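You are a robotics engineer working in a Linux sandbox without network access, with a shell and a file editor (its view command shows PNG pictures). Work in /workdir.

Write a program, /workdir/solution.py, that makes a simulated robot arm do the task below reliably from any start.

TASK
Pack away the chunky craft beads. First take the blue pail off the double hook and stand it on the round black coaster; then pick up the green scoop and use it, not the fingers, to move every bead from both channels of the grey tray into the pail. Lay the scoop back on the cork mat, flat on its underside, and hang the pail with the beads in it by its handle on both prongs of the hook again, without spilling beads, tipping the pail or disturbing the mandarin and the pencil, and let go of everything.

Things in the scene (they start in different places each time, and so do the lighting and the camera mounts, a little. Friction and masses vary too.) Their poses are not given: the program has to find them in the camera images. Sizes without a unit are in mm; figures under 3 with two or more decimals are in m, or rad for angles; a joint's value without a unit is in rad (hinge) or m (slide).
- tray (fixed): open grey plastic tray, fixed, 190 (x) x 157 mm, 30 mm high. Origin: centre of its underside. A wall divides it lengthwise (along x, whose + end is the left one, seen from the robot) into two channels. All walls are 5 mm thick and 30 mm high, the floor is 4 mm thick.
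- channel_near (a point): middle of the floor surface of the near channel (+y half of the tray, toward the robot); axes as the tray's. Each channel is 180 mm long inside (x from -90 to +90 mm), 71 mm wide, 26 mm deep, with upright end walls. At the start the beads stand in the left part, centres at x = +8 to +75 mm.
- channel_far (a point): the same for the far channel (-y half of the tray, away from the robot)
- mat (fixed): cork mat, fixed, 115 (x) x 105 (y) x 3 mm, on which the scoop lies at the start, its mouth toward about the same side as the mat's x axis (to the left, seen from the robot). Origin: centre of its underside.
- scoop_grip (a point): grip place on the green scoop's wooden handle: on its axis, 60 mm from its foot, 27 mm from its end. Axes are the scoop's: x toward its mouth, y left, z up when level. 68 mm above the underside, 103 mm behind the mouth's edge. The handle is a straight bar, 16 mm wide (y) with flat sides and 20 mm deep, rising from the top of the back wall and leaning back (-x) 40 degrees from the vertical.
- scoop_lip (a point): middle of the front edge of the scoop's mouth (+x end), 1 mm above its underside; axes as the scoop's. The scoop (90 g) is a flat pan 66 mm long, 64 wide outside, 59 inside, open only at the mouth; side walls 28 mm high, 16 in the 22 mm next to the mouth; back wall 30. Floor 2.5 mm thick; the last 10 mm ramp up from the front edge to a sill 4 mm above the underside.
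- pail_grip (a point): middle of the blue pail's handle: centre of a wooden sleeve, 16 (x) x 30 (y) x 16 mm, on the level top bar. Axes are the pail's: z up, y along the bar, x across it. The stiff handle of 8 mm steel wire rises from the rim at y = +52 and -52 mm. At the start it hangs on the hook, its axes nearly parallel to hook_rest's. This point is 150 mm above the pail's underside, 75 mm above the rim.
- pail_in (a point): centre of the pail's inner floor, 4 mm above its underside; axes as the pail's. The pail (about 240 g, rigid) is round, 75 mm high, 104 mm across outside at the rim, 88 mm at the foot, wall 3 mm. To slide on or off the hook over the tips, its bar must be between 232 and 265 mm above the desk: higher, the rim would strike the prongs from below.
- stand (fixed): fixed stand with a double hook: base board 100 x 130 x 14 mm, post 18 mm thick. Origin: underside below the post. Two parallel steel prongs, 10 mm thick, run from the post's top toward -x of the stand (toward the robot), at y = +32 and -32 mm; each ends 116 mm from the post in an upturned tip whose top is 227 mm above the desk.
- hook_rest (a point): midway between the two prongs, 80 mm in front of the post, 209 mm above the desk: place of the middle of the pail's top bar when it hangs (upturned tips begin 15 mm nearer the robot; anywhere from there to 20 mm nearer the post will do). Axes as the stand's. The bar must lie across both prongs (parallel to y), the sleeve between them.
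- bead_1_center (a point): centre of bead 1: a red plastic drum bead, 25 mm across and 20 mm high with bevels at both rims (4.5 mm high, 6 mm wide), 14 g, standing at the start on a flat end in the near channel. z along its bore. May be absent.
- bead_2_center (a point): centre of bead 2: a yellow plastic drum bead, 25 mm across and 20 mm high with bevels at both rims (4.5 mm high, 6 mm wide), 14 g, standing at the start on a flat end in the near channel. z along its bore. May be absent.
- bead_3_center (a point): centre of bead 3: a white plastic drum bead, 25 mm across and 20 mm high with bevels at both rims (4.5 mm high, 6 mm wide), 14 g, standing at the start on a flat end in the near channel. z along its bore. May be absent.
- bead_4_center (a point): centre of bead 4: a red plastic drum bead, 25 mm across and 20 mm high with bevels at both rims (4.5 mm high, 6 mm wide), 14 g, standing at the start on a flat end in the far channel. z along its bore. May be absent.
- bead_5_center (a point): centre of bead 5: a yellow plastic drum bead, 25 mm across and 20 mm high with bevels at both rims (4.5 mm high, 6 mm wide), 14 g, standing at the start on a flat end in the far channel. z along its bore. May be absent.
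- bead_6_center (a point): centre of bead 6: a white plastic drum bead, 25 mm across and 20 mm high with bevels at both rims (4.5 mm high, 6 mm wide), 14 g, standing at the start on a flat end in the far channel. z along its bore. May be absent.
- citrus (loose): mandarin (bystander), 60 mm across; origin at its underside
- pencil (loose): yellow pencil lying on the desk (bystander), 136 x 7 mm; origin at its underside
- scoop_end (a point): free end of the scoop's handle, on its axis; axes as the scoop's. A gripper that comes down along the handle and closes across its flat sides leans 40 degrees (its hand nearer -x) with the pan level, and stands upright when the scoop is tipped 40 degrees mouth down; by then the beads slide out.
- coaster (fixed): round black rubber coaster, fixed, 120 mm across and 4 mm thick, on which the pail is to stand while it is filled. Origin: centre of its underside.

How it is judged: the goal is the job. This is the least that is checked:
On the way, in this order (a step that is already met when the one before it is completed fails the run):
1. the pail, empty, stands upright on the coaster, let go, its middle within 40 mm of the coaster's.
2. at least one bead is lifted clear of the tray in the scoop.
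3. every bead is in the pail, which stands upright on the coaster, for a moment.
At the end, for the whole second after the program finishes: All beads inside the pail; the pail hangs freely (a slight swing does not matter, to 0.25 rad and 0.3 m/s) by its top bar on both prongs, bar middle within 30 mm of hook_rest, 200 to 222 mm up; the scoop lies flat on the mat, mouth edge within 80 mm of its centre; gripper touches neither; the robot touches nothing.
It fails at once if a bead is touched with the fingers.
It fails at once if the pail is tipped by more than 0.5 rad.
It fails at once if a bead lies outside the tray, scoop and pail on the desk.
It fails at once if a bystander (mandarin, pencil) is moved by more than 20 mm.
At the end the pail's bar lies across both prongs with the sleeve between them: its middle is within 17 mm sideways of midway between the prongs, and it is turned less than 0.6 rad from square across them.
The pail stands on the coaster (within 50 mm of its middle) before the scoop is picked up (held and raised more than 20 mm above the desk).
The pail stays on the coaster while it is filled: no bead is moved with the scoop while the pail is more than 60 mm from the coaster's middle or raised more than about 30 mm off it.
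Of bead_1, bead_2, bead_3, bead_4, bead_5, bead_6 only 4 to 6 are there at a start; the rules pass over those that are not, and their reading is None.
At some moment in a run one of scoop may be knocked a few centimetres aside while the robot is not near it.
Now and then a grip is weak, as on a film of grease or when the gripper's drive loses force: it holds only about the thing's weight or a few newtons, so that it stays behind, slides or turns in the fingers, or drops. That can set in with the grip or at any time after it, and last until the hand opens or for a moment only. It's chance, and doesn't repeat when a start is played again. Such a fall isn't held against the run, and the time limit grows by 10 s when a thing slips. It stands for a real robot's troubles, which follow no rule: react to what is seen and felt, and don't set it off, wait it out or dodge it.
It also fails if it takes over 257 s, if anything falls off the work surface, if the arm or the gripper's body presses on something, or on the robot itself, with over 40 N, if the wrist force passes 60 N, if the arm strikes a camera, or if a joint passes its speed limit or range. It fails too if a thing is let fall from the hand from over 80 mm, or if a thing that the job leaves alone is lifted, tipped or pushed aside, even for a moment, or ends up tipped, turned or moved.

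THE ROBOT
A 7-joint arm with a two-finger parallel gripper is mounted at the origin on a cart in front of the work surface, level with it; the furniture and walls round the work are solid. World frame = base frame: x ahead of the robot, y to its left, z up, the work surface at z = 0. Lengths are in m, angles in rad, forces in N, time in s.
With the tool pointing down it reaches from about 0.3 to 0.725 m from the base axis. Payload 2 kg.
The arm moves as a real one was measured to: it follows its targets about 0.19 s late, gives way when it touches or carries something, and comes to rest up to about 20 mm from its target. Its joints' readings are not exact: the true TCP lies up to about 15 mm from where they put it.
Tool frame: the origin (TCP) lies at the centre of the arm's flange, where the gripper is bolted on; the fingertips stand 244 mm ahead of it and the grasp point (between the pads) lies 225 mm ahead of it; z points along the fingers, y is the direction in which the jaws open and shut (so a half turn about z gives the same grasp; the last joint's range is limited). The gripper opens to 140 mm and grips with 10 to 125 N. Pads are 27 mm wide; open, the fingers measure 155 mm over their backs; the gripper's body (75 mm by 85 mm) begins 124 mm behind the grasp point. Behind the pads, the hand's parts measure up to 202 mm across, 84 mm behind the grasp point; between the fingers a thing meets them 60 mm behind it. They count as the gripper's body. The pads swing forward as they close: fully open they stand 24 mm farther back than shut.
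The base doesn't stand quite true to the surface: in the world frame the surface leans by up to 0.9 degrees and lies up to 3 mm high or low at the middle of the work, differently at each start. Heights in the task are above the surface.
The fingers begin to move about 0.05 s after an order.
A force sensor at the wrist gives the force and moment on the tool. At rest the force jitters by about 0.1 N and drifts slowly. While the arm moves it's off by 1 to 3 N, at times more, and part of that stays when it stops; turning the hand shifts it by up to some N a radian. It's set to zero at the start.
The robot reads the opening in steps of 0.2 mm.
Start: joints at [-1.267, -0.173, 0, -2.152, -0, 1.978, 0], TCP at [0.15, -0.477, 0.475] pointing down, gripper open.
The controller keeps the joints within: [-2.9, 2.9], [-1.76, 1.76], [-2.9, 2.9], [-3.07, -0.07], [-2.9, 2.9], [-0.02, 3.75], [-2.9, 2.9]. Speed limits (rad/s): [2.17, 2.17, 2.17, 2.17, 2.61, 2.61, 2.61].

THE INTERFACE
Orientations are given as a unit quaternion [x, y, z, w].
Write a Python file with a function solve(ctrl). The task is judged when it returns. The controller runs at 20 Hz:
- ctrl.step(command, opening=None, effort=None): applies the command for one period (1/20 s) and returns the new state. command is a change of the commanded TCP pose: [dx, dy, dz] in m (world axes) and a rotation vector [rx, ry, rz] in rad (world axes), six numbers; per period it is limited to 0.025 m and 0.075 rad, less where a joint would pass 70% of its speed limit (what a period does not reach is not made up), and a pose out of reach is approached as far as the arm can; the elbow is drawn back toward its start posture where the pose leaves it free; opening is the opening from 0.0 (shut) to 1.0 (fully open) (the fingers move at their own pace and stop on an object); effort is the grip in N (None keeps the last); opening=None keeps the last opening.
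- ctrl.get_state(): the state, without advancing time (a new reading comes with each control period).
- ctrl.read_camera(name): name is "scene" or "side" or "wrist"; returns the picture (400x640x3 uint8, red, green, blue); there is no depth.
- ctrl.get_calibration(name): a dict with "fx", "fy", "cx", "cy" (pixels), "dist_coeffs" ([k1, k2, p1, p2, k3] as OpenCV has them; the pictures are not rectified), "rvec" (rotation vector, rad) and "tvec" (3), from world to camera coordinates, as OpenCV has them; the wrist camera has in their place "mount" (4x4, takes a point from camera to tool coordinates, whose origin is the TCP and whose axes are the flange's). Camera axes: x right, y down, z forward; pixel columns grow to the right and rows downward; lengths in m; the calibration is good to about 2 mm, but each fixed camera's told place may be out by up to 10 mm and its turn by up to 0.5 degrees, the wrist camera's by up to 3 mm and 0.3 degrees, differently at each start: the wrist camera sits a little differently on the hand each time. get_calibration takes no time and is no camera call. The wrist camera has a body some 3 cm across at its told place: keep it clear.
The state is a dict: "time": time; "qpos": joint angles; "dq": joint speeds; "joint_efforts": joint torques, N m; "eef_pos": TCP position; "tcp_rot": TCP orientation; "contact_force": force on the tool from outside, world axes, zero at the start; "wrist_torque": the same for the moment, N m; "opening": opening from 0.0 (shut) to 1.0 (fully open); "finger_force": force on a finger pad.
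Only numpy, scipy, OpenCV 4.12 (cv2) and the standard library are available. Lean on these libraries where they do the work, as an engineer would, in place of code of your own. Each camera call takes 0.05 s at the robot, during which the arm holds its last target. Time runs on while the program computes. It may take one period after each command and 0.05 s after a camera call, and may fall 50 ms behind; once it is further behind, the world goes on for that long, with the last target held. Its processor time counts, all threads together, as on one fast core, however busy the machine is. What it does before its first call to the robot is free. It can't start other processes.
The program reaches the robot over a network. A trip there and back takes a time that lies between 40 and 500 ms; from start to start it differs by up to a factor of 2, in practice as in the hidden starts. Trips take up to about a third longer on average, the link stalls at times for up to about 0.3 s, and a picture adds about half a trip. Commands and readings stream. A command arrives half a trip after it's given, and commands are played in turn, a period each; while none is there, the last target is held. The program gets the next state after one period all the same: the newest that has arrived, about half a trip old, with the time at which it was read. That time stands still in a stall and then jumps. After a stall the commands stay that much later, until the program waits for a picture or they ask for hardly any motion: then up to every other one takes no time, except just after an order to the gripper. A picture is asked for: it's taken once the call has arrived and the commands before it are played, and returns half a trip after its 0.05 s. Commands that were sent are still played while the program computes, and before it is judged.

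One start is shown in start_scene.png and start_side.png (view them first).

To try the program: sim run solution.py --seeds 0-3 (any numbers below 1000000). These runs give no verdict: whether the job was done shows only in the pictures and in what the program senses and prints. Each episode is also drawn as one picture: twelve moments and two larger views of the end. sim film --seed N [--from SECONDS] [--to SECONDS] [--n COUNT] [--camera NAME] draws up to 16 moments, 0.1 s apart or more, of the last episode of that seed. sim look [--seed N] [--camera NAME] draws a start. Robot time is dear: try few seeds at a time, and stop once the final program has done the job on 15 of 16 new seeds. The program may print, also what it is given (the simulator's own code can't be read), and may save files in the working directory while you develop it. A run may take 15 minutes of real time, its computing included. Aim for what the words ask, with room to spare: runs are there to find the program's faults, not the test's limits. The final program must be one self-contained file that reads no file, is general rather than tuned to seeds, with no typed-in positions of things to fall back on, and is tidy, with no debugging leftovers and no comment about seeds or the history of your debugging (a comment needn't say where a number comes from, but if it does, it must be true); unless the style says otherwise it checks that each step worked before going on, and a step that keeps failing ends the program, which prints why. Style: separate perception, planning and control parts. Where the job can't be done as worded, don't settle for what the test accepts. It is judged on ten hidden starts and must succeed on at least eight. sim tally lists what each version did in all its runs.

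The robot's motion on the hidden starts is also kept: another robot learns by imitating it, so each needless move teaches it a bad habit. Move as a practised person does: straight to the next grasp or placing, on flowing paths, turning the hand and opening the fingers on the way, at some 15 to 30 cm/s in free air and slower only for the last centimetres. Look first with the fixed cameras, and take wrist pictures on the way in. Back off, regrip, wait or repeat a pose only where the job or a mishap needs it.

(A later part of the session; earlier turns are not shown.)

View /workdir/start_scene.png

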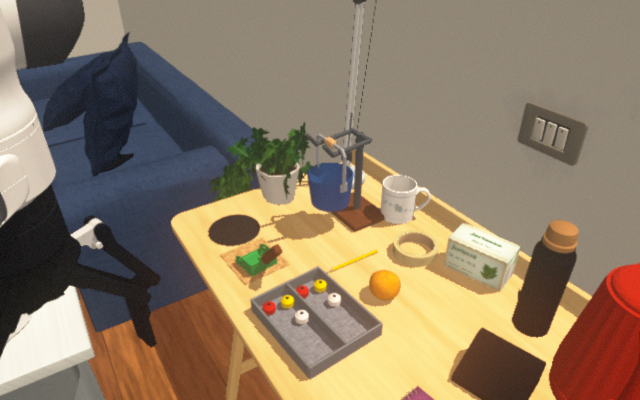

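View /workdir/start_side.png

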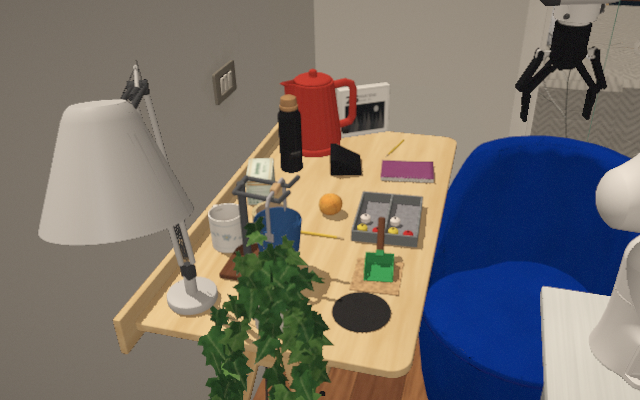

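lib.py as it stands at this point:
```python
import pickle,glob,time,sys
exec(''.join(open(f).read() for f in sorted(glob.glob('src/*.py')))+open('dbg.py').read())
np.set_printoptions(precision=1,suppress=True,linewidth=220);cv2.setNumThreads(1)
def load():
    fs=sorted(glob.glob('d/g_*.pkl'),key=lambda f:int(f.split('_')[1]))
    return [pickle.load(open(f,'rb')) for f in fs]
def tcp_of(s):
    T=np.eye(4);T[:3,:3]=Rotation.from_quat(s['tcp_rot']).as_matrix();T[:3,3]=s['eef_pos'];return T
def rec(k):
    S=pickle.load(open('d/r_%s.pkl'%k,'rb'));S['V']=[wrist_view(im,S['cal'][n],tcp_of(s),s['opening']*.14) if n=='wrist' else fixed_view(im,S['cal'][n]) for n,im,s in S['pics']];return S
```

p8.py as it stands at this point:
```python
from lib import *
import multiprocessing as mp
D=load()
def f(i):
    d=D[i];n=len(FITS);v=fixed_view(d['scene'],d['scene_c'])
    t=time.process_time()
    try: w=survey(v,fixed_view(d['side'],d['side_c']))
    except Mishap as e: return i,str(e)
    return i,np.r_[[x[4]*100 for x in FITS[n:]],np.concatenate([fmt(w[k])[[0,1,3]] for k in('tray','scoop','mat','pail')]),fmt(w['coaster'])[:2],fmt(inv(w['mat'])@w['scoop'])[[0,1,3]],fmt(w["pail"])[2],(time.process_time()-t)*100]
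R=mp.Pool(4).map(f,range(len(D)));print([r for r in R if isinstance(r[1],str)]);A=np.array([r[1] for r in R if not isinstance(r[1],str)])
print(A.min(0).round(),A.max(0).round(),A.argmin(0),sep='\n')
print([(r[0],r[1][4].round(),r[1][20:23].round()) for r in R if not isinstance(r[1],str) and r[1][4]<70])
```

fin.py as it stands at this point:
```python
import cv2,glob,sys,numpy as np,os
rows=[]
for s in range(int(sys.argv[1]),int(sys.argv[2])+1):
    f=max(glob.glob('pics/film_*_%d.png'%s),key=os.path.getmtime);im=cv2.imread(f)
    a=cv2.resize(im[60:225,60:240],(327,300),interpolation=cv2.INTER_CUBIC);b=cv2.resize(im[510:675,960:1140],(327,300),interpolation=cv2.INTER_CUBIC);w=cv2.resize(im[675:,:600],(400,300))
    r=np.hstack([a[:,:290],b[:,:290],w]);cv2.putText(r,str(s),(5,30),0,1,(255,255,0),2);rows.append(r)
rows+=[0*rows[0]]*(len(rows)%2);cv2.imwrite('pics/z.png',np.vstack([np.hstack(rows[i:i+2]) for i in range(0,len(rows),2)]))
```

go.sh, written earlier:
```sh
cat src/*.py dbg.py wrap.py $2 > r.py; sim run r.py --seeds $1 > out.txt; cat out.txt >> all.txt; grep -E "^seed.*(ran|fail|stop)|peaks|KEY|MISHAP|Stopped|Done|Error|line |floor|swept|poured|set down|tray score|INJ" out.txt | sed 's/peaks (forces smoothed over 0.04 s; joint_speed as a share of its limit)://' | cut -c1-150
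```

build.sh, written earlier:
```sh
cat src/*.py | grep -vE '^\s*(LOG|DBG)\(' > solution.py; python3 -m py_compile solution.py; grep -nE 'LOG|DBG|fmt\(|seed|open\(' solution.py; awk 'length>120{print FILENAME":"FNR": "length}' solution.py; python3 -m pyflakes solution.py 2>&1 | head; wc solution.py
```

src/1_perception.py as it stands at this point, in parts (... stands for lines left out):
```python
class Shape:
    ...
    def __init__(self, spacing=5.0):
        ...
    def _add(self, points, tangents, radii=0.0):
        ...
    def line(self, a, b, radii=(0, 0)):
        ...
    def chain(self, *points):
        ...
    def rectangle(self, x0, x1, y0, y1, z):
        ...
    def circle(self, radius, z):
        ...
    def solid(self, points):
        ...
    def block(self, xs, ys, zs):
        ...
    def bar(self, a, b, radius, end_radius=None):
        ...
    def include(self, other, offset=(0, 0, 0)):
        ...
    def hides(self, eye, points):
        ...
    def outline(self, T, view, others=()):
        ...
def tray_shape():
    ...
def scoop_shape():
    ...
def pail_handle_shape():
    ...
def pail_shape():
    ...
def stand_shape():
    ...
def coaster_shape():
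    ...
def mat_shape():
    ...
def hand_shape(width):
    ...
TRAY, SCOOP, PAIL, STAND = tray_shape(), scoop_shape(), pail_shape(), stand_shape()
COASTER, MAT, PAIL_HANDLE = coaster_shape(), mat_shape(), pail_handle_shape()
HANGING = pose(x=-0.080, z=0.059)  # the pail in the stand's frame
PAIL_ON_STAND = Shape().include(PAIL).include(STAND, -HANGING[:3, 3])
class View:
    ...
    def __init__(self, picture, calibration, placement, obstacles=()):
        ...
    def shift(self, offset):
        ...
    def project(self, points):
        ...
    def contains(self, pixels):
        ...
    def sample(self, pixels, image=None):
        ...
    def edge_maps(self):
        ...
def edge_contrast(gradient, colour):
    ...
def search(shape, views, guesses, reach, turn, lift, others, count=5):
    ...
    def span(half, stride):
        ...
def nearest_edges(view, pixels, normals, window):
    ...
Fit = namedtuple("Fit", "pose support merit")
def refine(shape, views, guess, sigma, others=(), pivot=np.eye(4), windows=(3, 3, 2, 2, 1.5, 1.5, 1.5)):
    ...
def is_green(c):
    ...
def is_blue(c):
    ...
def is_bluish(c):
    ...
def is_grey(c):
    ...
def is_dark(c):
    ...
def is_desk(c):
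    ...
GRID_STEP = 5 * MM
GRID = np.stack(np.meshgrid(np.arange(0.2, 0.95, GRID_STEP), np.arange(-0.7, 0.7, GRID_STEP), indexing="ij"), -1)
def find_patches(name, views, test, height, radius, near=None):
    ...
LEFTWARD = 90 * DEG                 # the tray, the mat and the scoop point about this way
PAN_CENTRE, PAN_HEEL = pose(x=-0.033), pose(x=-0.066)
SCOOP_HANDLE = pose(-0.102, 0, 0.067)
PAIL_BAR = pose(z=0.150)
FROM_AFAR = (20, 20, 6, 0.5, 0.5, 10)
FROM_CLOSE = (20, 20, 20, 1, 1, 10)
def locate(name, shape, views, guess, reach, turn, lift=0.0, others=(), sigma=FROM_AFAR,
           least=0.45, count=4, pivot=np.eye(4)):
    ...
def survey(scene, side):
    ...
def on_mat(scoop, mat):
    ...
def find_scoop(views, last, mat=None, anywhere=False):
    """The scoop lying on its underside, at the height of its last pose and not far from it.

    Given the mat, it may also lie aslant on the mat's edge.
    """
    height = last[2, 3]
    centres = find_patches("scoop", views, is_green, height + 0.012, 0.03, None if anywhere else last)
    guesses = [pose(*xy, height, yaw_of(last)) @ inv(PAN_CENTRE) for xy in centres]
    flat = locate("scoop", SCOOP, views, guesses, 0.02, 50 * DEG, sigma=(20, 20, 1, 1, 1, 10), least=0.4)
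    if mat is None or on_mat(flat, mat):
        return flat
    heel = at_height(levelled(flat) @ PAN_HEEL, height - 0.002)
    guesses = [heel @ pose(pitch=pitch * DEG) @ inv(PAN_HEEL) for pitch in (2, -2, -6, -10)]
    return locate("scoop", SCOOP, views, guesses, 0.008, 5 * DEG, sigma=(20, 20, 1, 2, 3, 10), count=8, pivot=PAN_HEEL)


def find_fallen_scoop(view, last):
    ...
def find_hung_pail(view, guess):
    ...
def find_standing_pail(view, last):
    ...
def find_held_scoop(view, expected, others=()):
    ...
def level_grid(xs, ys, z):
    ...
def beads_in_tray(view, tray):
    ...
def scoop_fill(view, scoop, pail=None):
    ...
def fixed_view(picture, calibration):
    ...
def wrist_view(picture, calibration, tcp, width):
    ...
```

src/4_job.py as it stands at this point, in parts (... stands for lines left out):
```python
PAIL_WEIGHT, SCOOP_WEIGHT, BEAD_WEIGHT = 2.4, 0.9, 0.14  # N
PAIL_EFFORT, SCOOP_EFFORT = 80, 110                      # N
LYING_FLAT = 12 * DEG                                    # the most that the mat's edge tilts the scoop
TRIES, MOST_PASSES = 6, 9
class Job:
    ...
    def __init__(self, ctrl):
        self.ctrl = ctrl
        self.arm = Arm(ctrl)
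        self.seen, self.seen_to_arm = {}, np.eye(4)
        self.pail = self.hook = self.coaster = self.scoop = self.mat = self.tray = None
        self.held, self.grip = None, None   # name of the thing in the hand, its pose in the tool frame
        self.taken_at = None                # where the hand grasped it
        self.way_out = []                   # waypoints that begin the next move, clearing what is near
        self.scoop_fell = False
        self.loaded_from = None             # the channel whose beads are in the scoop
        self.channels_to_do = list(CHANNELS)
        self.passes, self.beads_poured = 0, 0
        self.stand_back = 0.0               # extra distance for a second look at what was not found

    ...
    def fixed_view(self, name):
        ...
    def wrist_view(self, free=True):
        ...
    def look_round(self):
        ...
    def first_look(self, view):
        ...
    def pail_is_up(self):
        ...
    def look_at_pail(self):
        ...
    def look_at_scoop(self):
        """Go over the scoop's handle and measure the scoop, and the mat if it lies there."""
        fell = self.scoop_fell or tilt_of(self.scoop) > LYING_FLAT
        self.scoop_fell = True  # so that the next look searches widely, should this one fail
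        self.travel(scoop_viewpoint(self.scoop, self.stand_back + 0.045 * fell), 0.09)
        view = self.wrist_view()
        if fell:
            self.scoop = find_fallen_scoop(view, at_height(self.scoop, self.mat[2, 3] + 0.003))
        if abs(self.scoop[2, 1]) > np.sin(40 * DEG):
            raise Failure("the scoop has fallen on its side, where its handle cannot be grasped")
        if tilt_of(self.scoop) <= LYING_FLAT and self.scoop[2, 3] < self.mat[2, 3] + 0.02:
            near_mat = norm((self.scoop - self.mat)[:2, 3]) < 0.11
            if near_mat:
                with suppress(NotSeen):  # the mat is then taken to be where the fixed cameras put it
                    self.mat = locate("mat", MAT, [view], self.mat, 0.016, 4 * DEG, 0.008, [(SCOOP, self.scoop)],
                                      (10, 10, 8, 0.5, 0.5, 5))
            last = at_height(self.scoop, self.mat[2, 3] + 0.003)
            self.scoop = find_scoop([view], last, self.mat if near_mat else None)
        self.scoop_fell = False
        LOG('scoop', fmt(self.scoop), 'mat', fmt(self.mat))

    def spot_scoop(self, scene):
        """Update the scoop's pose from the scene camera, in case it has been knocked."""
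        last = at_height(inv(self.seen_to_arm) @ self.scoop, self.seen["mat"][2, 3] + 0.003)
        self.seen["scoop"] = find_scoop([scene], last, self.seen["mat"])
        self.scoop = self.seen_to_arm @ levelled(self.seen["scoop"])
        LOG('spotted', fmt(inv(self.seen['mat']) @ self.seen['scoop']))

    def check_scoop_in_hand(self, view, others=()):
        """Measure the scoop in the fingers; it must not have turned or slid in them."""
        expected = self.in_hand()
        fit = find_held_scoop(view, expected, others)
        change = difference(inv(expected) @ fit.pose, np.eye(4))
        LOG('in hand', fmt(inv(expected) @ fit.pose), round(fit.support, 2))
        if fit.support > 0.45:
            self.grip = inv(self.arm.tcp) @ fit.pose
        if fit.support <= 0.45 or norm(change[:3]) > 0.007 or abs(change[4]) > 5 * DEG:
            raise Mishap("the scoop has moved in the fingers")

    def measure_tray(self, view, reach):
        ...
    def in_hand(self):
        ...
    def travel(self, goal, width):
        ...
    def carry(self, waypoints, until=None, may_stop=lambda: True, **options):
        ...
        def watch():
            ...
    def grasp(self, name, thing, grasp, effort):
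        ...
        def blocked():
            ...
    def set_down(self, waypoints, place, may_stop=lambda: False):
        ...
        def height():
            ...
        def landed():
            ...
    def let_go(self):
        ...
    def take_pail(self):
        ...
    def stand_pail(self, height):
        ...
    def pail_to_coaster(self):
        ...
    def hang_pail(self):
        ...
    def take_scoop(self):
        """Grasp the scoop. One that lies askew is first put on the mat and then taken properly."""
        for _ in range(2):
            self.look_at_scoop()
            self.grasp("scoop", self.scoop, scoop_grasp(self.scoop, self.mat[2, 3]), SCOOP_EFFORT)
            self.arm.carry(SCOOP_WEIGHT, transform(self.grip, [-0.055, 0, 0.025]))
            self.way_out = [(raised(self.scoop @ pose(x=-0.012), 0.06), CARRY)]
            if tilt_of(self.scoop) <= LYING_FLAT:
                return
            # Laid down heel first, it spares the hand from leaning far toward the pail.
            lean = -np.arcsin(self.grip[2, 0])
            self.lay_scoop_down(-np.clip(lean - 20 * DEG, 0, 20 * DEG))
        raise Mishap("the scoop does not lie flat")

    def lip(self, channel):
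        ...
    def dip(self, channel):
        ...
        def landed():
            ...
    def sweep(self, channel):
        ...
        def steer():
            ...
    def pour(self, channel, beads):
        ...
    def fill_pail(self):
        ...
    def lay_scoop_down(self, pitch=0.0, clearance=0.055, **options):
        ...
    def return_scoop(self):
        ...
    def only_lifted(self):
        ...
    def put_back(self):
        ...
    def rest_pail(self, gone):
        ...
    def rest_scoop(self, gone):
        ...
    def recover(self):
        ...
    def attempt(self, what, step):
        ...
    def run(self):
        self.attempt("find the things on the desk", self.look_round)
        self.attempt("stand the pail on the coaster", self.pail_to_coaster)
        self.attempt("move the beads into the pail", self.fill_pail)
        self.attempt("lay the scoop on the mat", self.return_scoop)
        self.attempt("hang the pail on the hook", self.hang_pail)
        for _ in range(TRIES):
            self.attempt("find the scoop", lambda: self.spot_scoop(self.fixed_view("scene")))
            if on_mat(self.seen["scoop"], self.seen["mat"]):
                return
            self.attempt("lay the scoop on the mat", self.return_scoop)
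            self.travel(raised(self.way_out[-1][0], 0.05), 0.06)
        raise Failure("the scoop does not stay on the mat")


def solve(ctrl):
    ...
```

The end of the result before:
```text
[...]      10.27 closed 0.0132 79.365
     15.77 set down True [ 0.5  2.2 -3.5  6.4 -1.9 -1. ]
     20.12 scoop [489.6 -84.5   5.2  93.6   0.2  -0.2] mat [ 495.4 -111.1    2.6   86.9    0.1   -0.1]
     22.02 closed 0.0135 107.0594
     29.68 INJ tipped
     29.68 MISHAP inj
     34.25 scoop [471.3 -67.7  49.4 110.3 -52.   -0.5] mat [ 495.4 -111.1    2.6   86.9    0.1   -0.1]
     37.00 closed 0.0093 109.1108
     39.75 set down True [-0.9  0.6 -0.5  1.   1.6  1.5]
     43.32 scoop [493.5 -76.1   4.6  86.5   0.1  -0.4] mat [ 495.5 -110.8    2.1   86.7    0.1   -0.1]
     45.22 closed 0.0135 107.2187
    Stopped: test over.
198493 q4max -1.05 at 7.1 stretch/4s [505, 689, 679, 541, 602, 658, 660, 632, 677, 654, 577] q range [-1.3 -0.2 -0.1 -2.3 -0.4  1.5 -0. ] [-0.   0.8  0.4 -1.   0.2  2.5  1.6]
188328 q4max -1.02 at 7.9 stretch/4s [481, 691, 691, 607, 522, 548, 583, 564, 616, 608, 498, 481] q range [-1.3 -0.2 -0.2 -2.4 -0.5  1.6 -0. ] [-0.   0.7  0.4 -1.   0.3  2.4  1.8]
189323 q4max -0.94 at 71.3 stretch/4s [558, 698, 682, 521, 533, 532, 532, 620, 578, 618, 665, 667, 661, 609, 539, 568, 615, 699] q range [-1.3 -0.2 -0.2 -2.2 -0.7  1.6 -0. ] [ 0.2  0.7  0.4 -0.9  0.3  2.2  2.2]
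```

```bash
cd /workdir && cat > p15.py <<'E'
from lib import *
for k in ('198493','188328'):
    S=rec(k);t=[float(l.split()[0]) for l in S['log'] if 'INJ' in l][0];i=[i for i,p in enumerate(S['pics']) if p[2]['time']>t][0]
    M=[f for f in S['fits'] if f[0]=='mat'][1][3];n=len(FITS)
    try: print(fmt(find_scoop([S['V'][i]],M@pose(.04,0,.003,yaw=.4),M)))
    except NotSeen as e: print(e)
    print([f[4] for f in FITS[n:]])
E
python3 p15.py; grep -h supports all.txt | tail -30 | grep -oP 'mat:\S+ scoop:\S+( scoop:\S+)?' | awk '{print $2,$3}' | sort | head -12
```

```text
[502.1 -50.1  20.1 127.7 -11.5  -2.4]
[np.float64(0.5287356321839081), np.float64(0.7039473684210527)]
[468.3 -57.9  16.  109.6 -10.6  -1.5]
[np.float64(0.56), np.float64(0.6691729323308271)]
scoop:0.68 scoop:0.77
scoop:0.68 scoop:0.79
scoop:0.71 scoop:0.82
scoop:0.71 scoop:0.93
scoop:0.73 scoop:0.84
scoop:0.73 scoop:0.91
scoop:0.73 scoop:0.94
scoop:0.74 
scoop:0.74 
scoop:0.74 
scoop:0.80 
scoop:0.80
```

```bash
cd /workdir && python3 - <<'E'
p='src/1_perception.py';s=open(p).read()
s=s.replace('''    flat = locate("scoop", SCOOP, views, guesses, 0.02, 50 * DEG, sigma=(20, 20, 1, 1, 1, 10), least=0.4)
    if mat is None or on_mat(flat, mat):
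        return flat
''','''    flat = locate("scoop", SCOOP, views, guesses, 0.02, 50 * DEG, sigma=(20, 20, 1, 1, 1, 10), least=0.4)
    if mat is None or on_mat(flat, mat):
        if refine(SCOOP, views, flat, (1, 1, 1, 1, 1, 1), windows=(1.5,)).support < 0.6:
            raise NotSeen("the scoop does not seem to lie flat")
        return flat
''').replace('''5 * DEG, sigma=(20, 20, 1, 2, 3, 10), count=8, pivot=PAN_HEEL)''','''5 * DEG,
                  sigma=(20, 20, 1, 2, 3, 10), least=0.6, count=8, pivot=PAN_HEEL)''')
open(p,'w').write(s)
p='src/4_job.py';s=open(p).read()
s=s.replace('''        self.scoop_fell = True  # so that the next look searches widely, should this one fail
''','''        self.scoop_fell = True  # until it is grasped, so that a further look searches widely
''').replace('''        self.scoop_fell = False
        LOG('scoop',''','''        LOG('scoop',''').replace('''SCOOP_EFFORT)
            self.arm.carry(SCOOP_WEIGHT''','''SCOOP_EFFORT)
            self.scoop_fell = False
            self.arm.carry(SCOOP_WEIGHT''')
s=s.replace('''    def check_scoop_in_hand(''','''    def scoop_is_on_mat(self):
        try:
            self.spot_scoop(self.fixed_view("scene"))
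        except NotSeen:
            self.scoop_fell = True
            return False
        return on_mat(self.seen["scoop"], self.seen["mat"])

    def check_scoop_in_hand(''')
s=s.replace('''            self.attempt("find the scoop", lambda: self.spot_scoop(self.fixed_view("scene")))
            if on_mat(self.seen["scoop"], self.seen["mat"]):
                return
''','''            if self.scoop_is_on_mat():
                return
            print("The scoop is no longer seen lying on the mat.")
''')
open(p,'w').write(s)
E
sh build.sh; OMP_NUM_THREADS=1 python3 p8.py | head -2; python3 p15.py
echo '{"*":["closed",2,0.25,"0.1135"],"198493":["closed",1,0.5,"0.1135"]}' > plan.json; sh go.sh 324-325 inj.py "|closed| scoop \[|set down"
```

```text
 1482  8523 68490 solution.py
[]
[  77.   73.   52.   79.   54.   55.  488. -333.   81.  468.  -97.   67.  468. -123.   78.  696. -123.  -16.  490.   -0.   18.  -20.  -15.   45.  212.]
[502.1 -50.1  20.1 127.7 -11.5  -2.4]
[np.float64(0.5287356321839081), np.float64(0.7039473684210527)]
[468.3 -57.9  16.  109.6 -10.6  -1.5]
[np.float64(0.56), np.float64(0.6691729323308271)]
seed 324: ran (75.18 s, 8.29 s of it while the program computed)
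   {'wrist_N': 9.27, 'joint_speed': 0.53}
    KEY 198493
      8.72 closed 0.013 79.2358
      9.22 INJ 0.1135
      9.38 MISHAP the grip on the pail has gone weak
     15.48 closed 0.013 78.9806
     21.27 set down True [-0.   3.1 -1.   8.6 -2.1  1.3]
     25.77 scoop [519.5 -59.    6.6 124.5  -0.9   0.7] mat [ 529.8 -122.5    4.9  104.    -0.    -0.1]
     28.33 closed 0.0139 106.943
     58.11 set down True [-0.  -1.4 -0.8 -2.3  3.5 -1.7]
     64.69 closed 0.0132 79.1844
     70.85 set down True [-1.3 -2.6  1.6 -8.   0.6 -4.9]
    Done.
seed 325: ran (92.82 s, 12.88 s of it while the program computed)
   {'wrist_N': 6.98, 'joint_speed': 0.53}
    KEY 188328
      8.91 closed 0.0132 79.4665
     14.52 set down True [ 0.4  2.4 -3.7  6.7 -1.2 -0.5]
     19.07 scoop [489.6 -84.3   5.   93.6   0.2  -0.2] mat [ 495.5 -111.     2.5   86.9    0.1   -0.1]
     20.87 closed 0.0135 107.0622
     21.16 INJ 0.1135
     21.37 MISHAP the grip on the scoop has gone weak
     26.64 scoop [ 492.2 -114.7    5.6   94.9   -1.9   -0.5] mat [ 494.4 -112.8    2.8   86.8    0.1   -0.1]
     28.78 closed 0.0137 107.0056
     28.99 MISHAP the grip on the scoop has gone weak
     31.64 scoop [ 493.6 -117.2   14.2   94.   -10.8   -1.1] mat [ 494.9 -112.4    2.    86.9    0.1   -0.2]
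     33.68 closed 0.0137 107.0317
     62.60 set down True [ 0.1  0.9 -0.5  1.2  2.5 -0.8]
     68.89 closed 0.0132 78.9714
     69.04 MISHAP the grip on the pail has gone weak
     73.90 closed 0.0135 78.8515
     80.07 set down True [ 0.9 -3.2  0.9 -9.3  0.9 -2.5]
     86.30 scoop [500.5 -38.5   3.4  85.3   0.5  -1. ] mat [ 496.  -109.7    3.4   86.8    0.2   -0.2]
     88.10 closed 0.0137 107.0287
     89.65 set down True [-0.7  0.4 -2.   1.1  1.7  0.4]
    Done.
```

```bash
cd /workdir && md5sum solution.py; sim run solution.py --seeds 330-335 | tee final.txt | grep -v drawn | sed 's/peaks (forces.*limit)://'; python3 fin.py 330 335; sim tally | tail -1
```

View /workdir/pics/z.png

```text
49aef8381ad7730e7b7200728c12e2a1  solution.py
seed 330: ran (66.36 s, 5.92 s of it while the program computed)
   {'wrist_N': 9.07, 'joint_speed': 0.67}
  printed:
    Done.
seed 331: ran (76.23 s, 5.23 s of it while the program computed)
   {'wrist_N': 11.92, 'joint_speed': 0.67}
  printed:
    The scoop is no longer seen lying on the mat.
    Done.
seed 332: ran (65.45 s, 5.73 s of it while the program computed)
   {'wrist_N': 9.56, 'joint_speed': 0.53}
  printed:
    Done.
seed 333: ran (80.38 s, 7.74 s of it while the program computed)
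   {'wrist_N': 9.55, 'joint_speed': 0.69}
  printed:
    While trying to stand the pail on the coaster: the grip on the pail has gone weak.
    The scoop is no longer seen lying on the mat.
    Done.
seed 334: ran (70.97 s, 4.42 s of it while the program computed)
   {'wrist_N': 8.21, 'joint_speed': 0.65}
  printed:
    The scoop is no longer seen lying on the mat.
    Done.
seed 335: ran (78.7 s, 6.37 s of it while the program computed)
   {'wrist_N': 12.04, 'joint_speed': 0.61}
  printed:
    While trying to move the beads into the pail: the grip on the scoop has gone weak.
    While trying to hang the pail on the hook: the grip on the pail has gone weak.
    Done.
6 run
version 25, solution.py as it stands: 6 runs, on seeds 330-335; peak wrist force 12 N, highest fall 57 mm, largest shift of a thing to be left alone 0 mm
```

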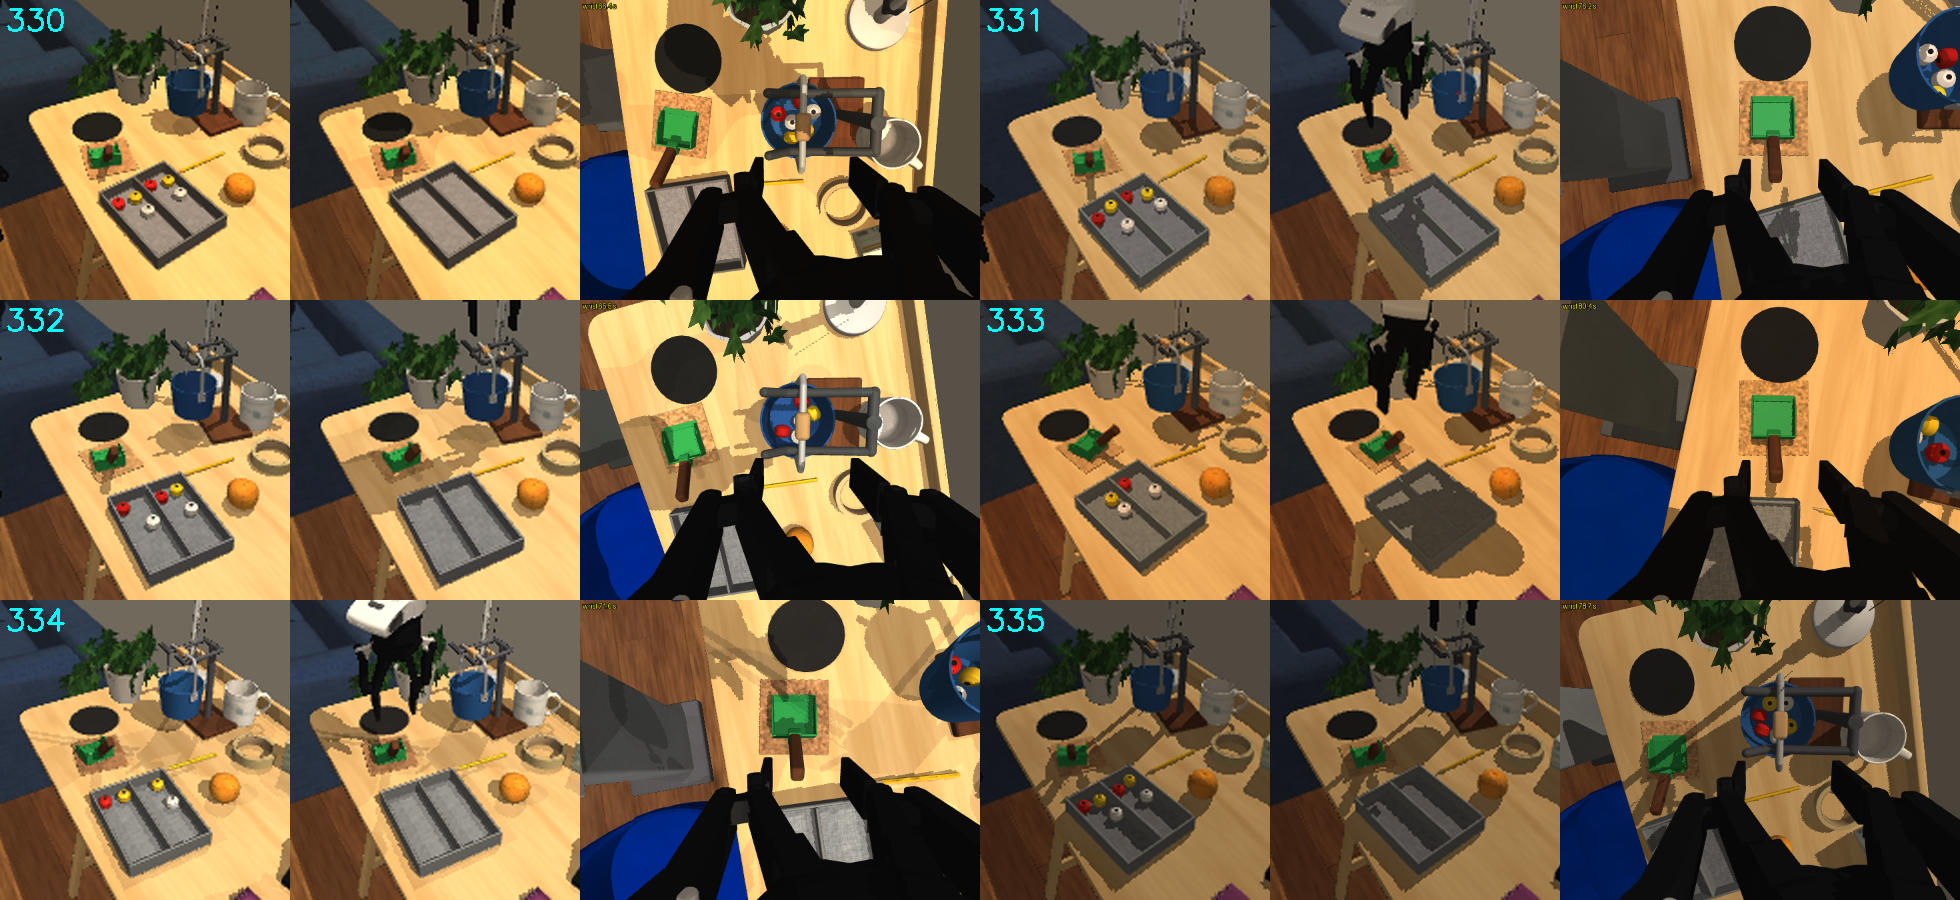

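```bash
cd /workdir && sim run solution.py --seeds 336-340 | tee -a final.txt | grep -v drawn | sed 's/peaks (forces.*limit)://'; python3 fin.py 336 340; sim tally | tail -1
```

View /workdir/pics/z.png

```text
seed 336: ran (68.76 s, 4.33 s of it while the program computed)
   {'wrist_N': 13.11, 'joint_speed': 0.55}
  printed:
    While trying to move the beads into the pail: the grip on the scoop has gone weak.
    Done.
seed 337: ran (63.65 s, 4.06 s of it while the program computed)
   {'wrist_N': 10.37, 'joint_speed': 0.57}
  printed:
    Done.
seed 338: ran (78.78 s, 4.09 s of it while the program computed)
   {'wrist_N': 16.0, 'joint_speed': 0.6}
  printed:
    While trying to stand the pail on the coaster: the grip on the pail has gone weak.
    The scoop is no longer seen lying on the mat.
    Done.
seed 339: ran (65.32 s, 4.45 s of it while the program computed)
   {'wrist_N': 9.05, 'joint_speed': 0.54}
  printed:
    Done.
seed 340: ran (63.71 s, 4.29 s of it while the program computed)
   {'wrist_N': 8.62, 'joint_speed': 0.57}
  printed:
    Done.
5 run
version 25, solution.py as it stands: 11 runs, on seeds 330-340; peak wrist force 16 N, highest fall 74 mm, largest shift of a thing to be left alone 0 mm
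```

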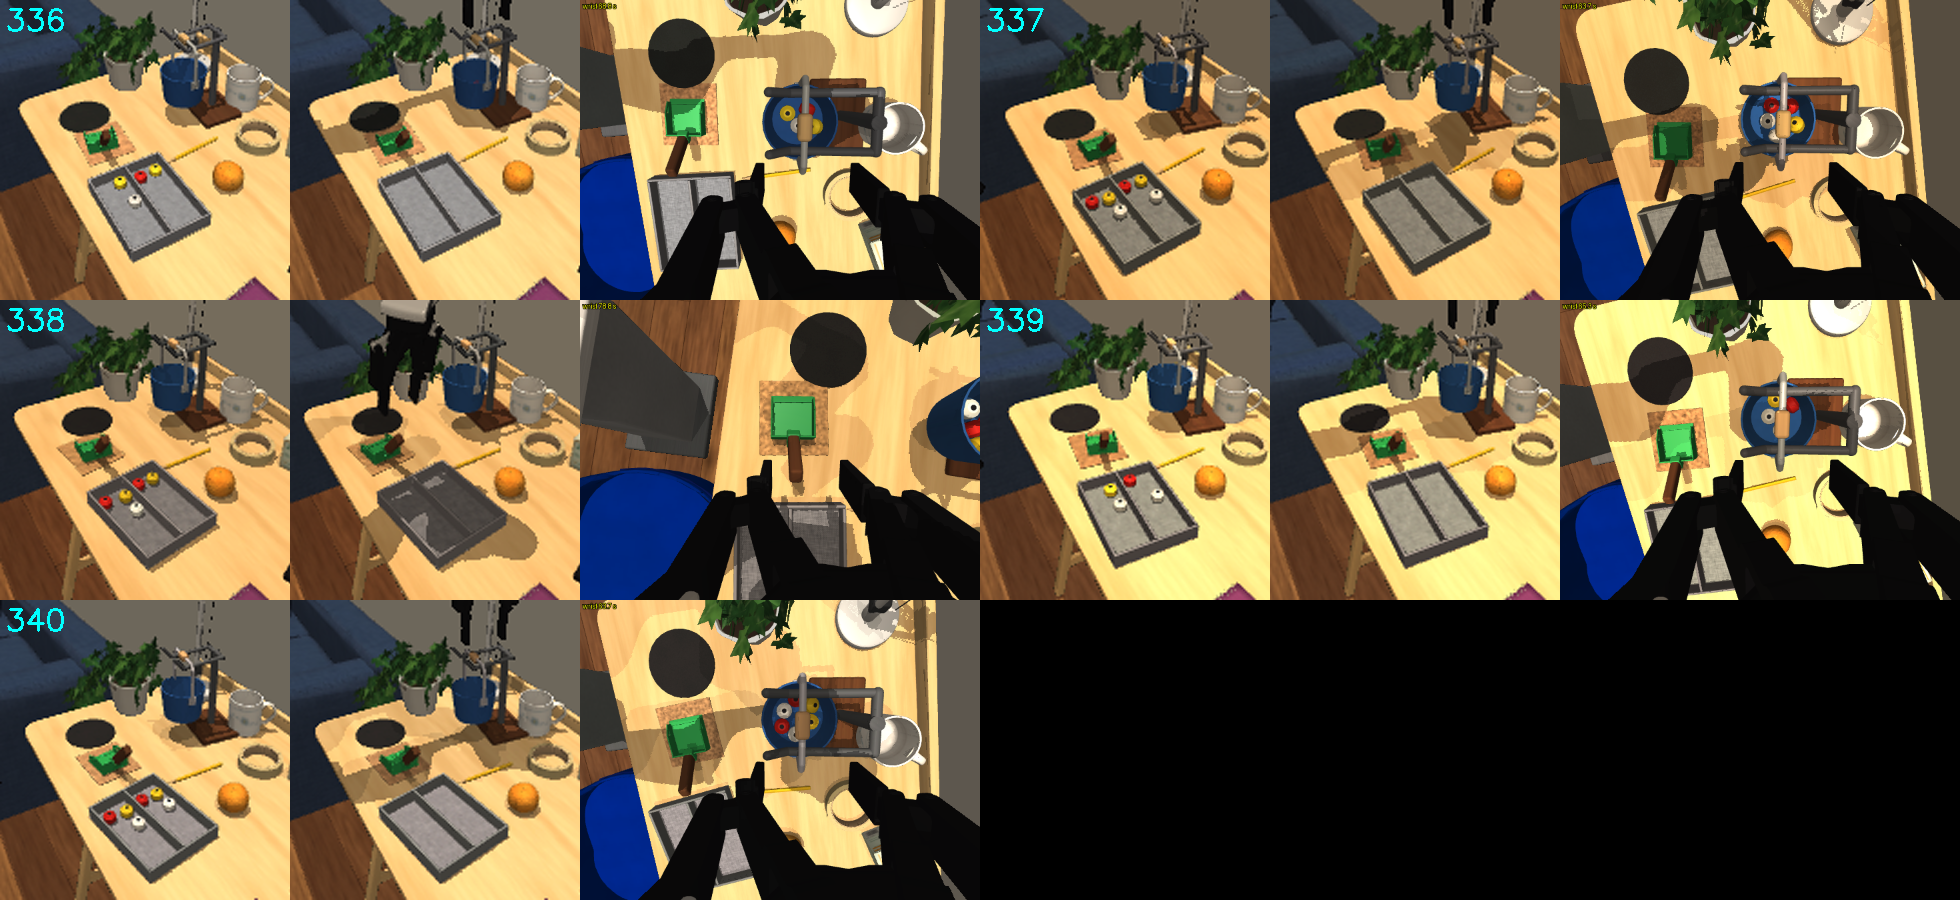

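```bash
cd /workdir && sim run solution.py --seeds 341-345 | tee -a final.txt | grep -v drawn | sed 's/peaks (forces.*limit)://'; python3 fin.py 341 345; sim tally | tail -1
```

View /workdir/pics/z.png

```text
seed 341: ran (75.15 s, 7.43 s of it while the program computed)
   {'wrist_N': 10.42, 'joint_speed': 0.57}
  printed:
    While trying to move the beads into the pail: the scoop has moved in the fingers.
    Done.
seed 342: ran (75.26 s, 4.3 s of it while the program computed)
   {'wrist_N': 10.66, 'joint_speed': 0.7}
  printed:
    The scoop is no longer seen lying on the mat.
    Done.
seed 343: ran (65.48 s, 4.82 s of it while the program computed)
   {'wrist_N': 9.36, 'joint_speed': 0.55}
  printed:
    Done.
seed 344: ran (61.38 s, 3.32 s of it while the program computed)
   {'wrist_N': 9.5, 'joint_speed': 0.55}
  printed:
    Done.
seed 345: ran (62.34 s, 3.39 s of it while the program computed)
   {'wrist_N': 10.23, 'joint_speed': 0.53}
  printed:
    Done.
5 run
version 25, solution.py as it stands: 16 runs, on seeds 330-345; peak wrist force 16 N, highest fall 74 mm, largest shift of a thing to be left alone 0 mm
```

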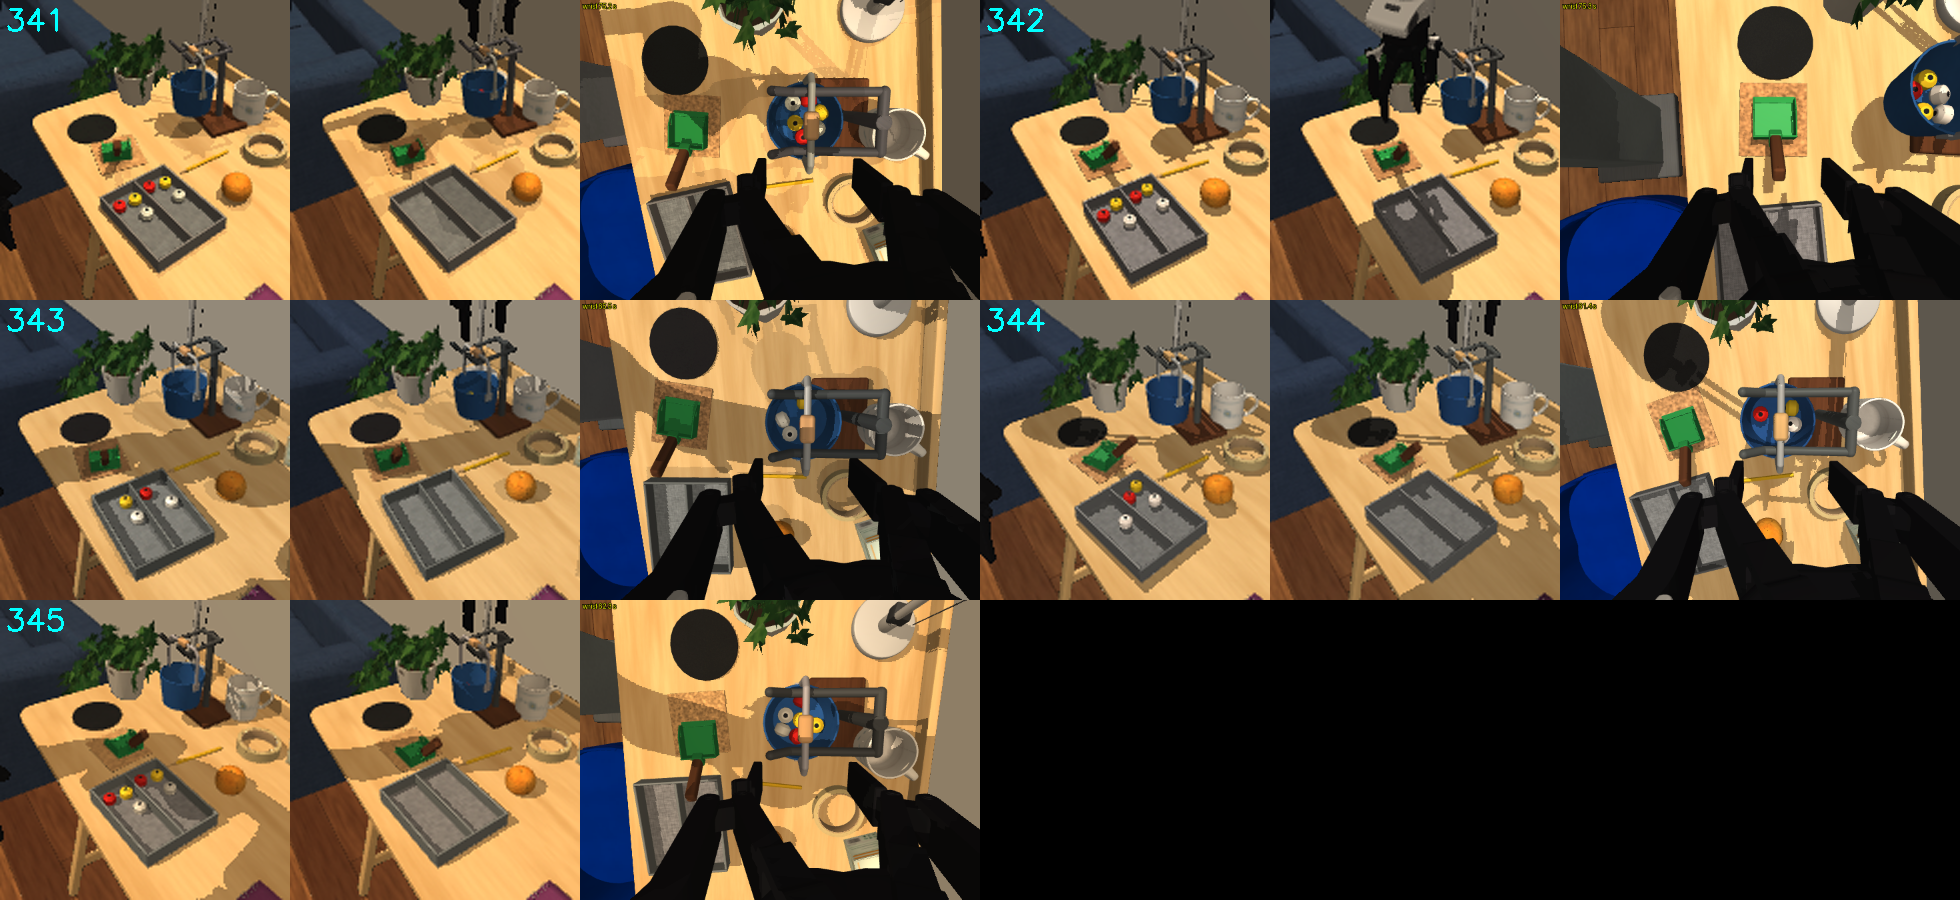

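```bash
cd /workdir && python3 - <<'E'
import cv2,glob,os,numpy as np
im=cv2.imread(max(glob.glob('pics/film_*_345.png'),key=os.path.getmtime))
a=cv2.resize(im[675+90:675+330,60:300],(600,600),interpolation=cv2.INTER_CUBIC);b=cv2.resize(im[675+220:675+380,600+280:600+440],(600,600),interpolation=cv2.INTER_CUBIC)
cv2.imwrite('pics/z.png',np.hstack([a,b]))
E
sim film --seed 345 --from 46 --to 62 --n 12 --camera side; md5sum solution.py; grep -n "#" solution.py | cut -c1-140
```

View /workdir/pics/z.png

```text
picture: /workdir/pics/part_9_345.png
49aef8381ad7730e7b7200728c12e2a1  solution.py
33:# ======================================================================= geometry
92:# ===================================================================== perception
100:        self.radii = np.zeros(0)  # signed offset from a bar's axis to its outline
271:HANGING = pose(x=-0.080, z=0.059)  # the pail in the stand's frame
420:# Colour tests, on red-green-blue arrays.
480:LEFTWARD = 90 * DEG                 # the tray, the mat and the scoop point about this way
636:# ======================================================================== control
641:WEAK_GRIP, HARD_CONTACT = 45, 22       # N
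642:EASY_REACH, FULL_REACH = 0.698, 0.716  # shoulder to wrist; at 0.719 the elbow would pass straight and lock
644:# Modified Denavit-Hartenberg rows (a, d, alpha) and a model of the arm's impedance and friction.
652:# Steady loads that the model makes up for.
653:HAND_EXCESS = 2.2                                              # weight, N
654:HAND_MOMENT = np.array([-.17, .06, .36])                       # weight times lever in the tool frame, N m
655:JOINT_BIAS = np.array([.13, .06, -.55, -.04, .24, -.08, .14])  # N m
656:ELBOW_RETURN = np.array([0, 0, .033, 0, .033, 0, 0])           # share by which joints are drawn to zero each period
681:    lever = 0.28  # a radian of turning takes as long as this many metres of travel
701:        self.target = self.tcp           # where the TCP is meant to be
702:        self.commanded = self.tcp        # what the robot has been told
707:        self.sliding = np.zeros(7)       # direction in which each joint last moved
710:        self.press, self.press_point = np.zeros(3), np.zeros(3)  # force to apply; where, in the tool frame
712:        self.weakened = False            # the grip has lost its force at some time since it began
757:        # The elbow's swing is not commanded: try a range, keep the one its spring agrees with.
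836:# ======================================================================= planning
838:FAST, CARRY, NEAR, SLOW, TOUCH = 0.28, 0.22, 0.14, 0.08, 0.04  # speeds, m/s
842:# The hand leans less than the handle does, or the far channel would be out of reach.
846:CHANNELS = {"near": 0.038, "far": -0.038}  # y in the tray's frame
847:ENTRY, END_WALL = -0.015, 0.090             # x in the tray's frame
848:OVER_TIPS = 0.042                           # lift that lets the pail's bar pass the hook's tips
985:# ======================================================================== the job
987:PAIL_WEIGHT, SCOOP_WEIGHT, BEAD_WEIGHT = 2.4, 0.9, 0.14  # N
988:PAIL_EFFORT, SCOOP_EFFORT = 80, 110                      # N
989:LYING_FLAT = 12 * DEG                                    # the most that the mat's edge tilts the scoop
1004:        self.held, self.grip = None, None   # name of the thing in the hand, its pose in the tool frame
1005:        self.taken_at = None                # where the hand grasped it
1006:        self.way_out = []                   # waypoints that begin the next move, clearing what is near
1008:        self.loaded_from = None             # the channel whose beads are in the scoop
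1011:        self.stand_back = 0.0               # extra distance for a second look at what was not found
1013:    # ------------------------------------------------------------------ looking
1060:        self.scoop_fell = True  # until it is grasped, so that a further look searches widely
1070:                with suppress(NotSeen):  # the mat is then taken to be where the fixed cameras put it
1104:    # ------------------------------------------------------------------ handling
1187:            with suppress(Mishap):  # opening the fingers ends any pressing
1195:    # ------------------------------------------------------------------ the pail
1225:            with suppress(NotSeen):  # the scoop is then taken to be where it was
1233:        self.pail = self.pail @ pose(x=(inv(shift @ middle) @ found)[0, 3])  # how far the scoop has to reach
1252:    # ------------------------------------------------------------------ the scoop
1264:            # Laid down heel first, it spares the hand from leaning far toward the pail.
1309:        # A bead can jam on the edge of a side wall: press harder and work the scoop from side to side.
1320:        with suppress(NotSeen):  # the measurement on the way in still holds
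1338:            with suppress(NotSeen):  # the pail is then taken to be where it was put
1368:            # A spot that the scoop has just swept over without taking anything up is no bead.
1384:    # ------------------------------------------------------------------ mishaps
1434:        for _ in range(2):  # a thing on its way to a safe place may still fall
```

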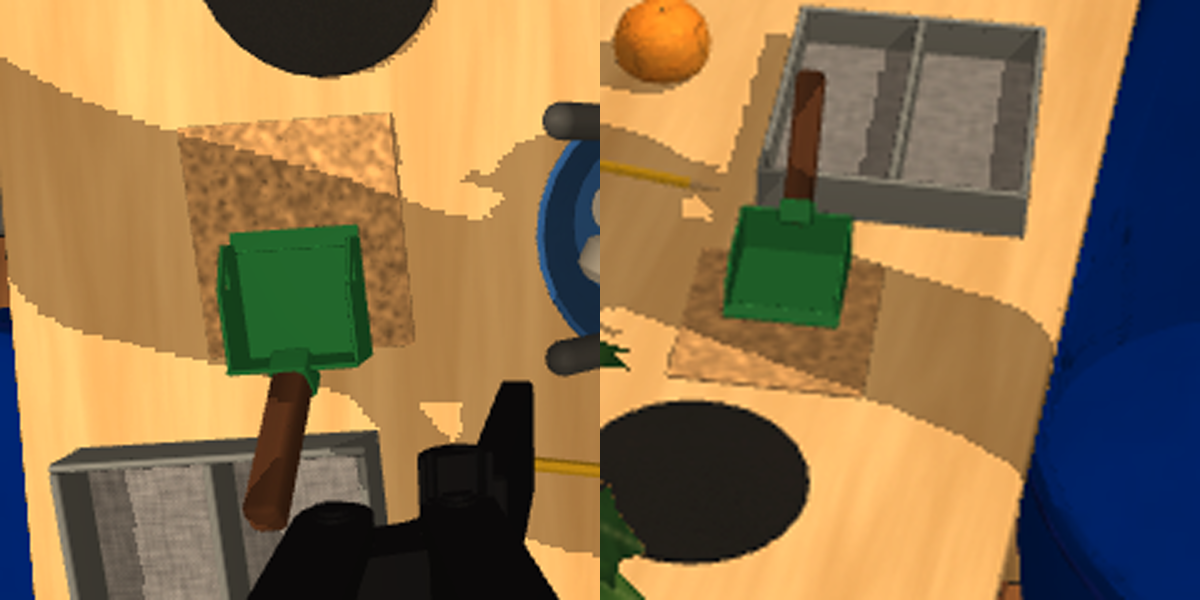

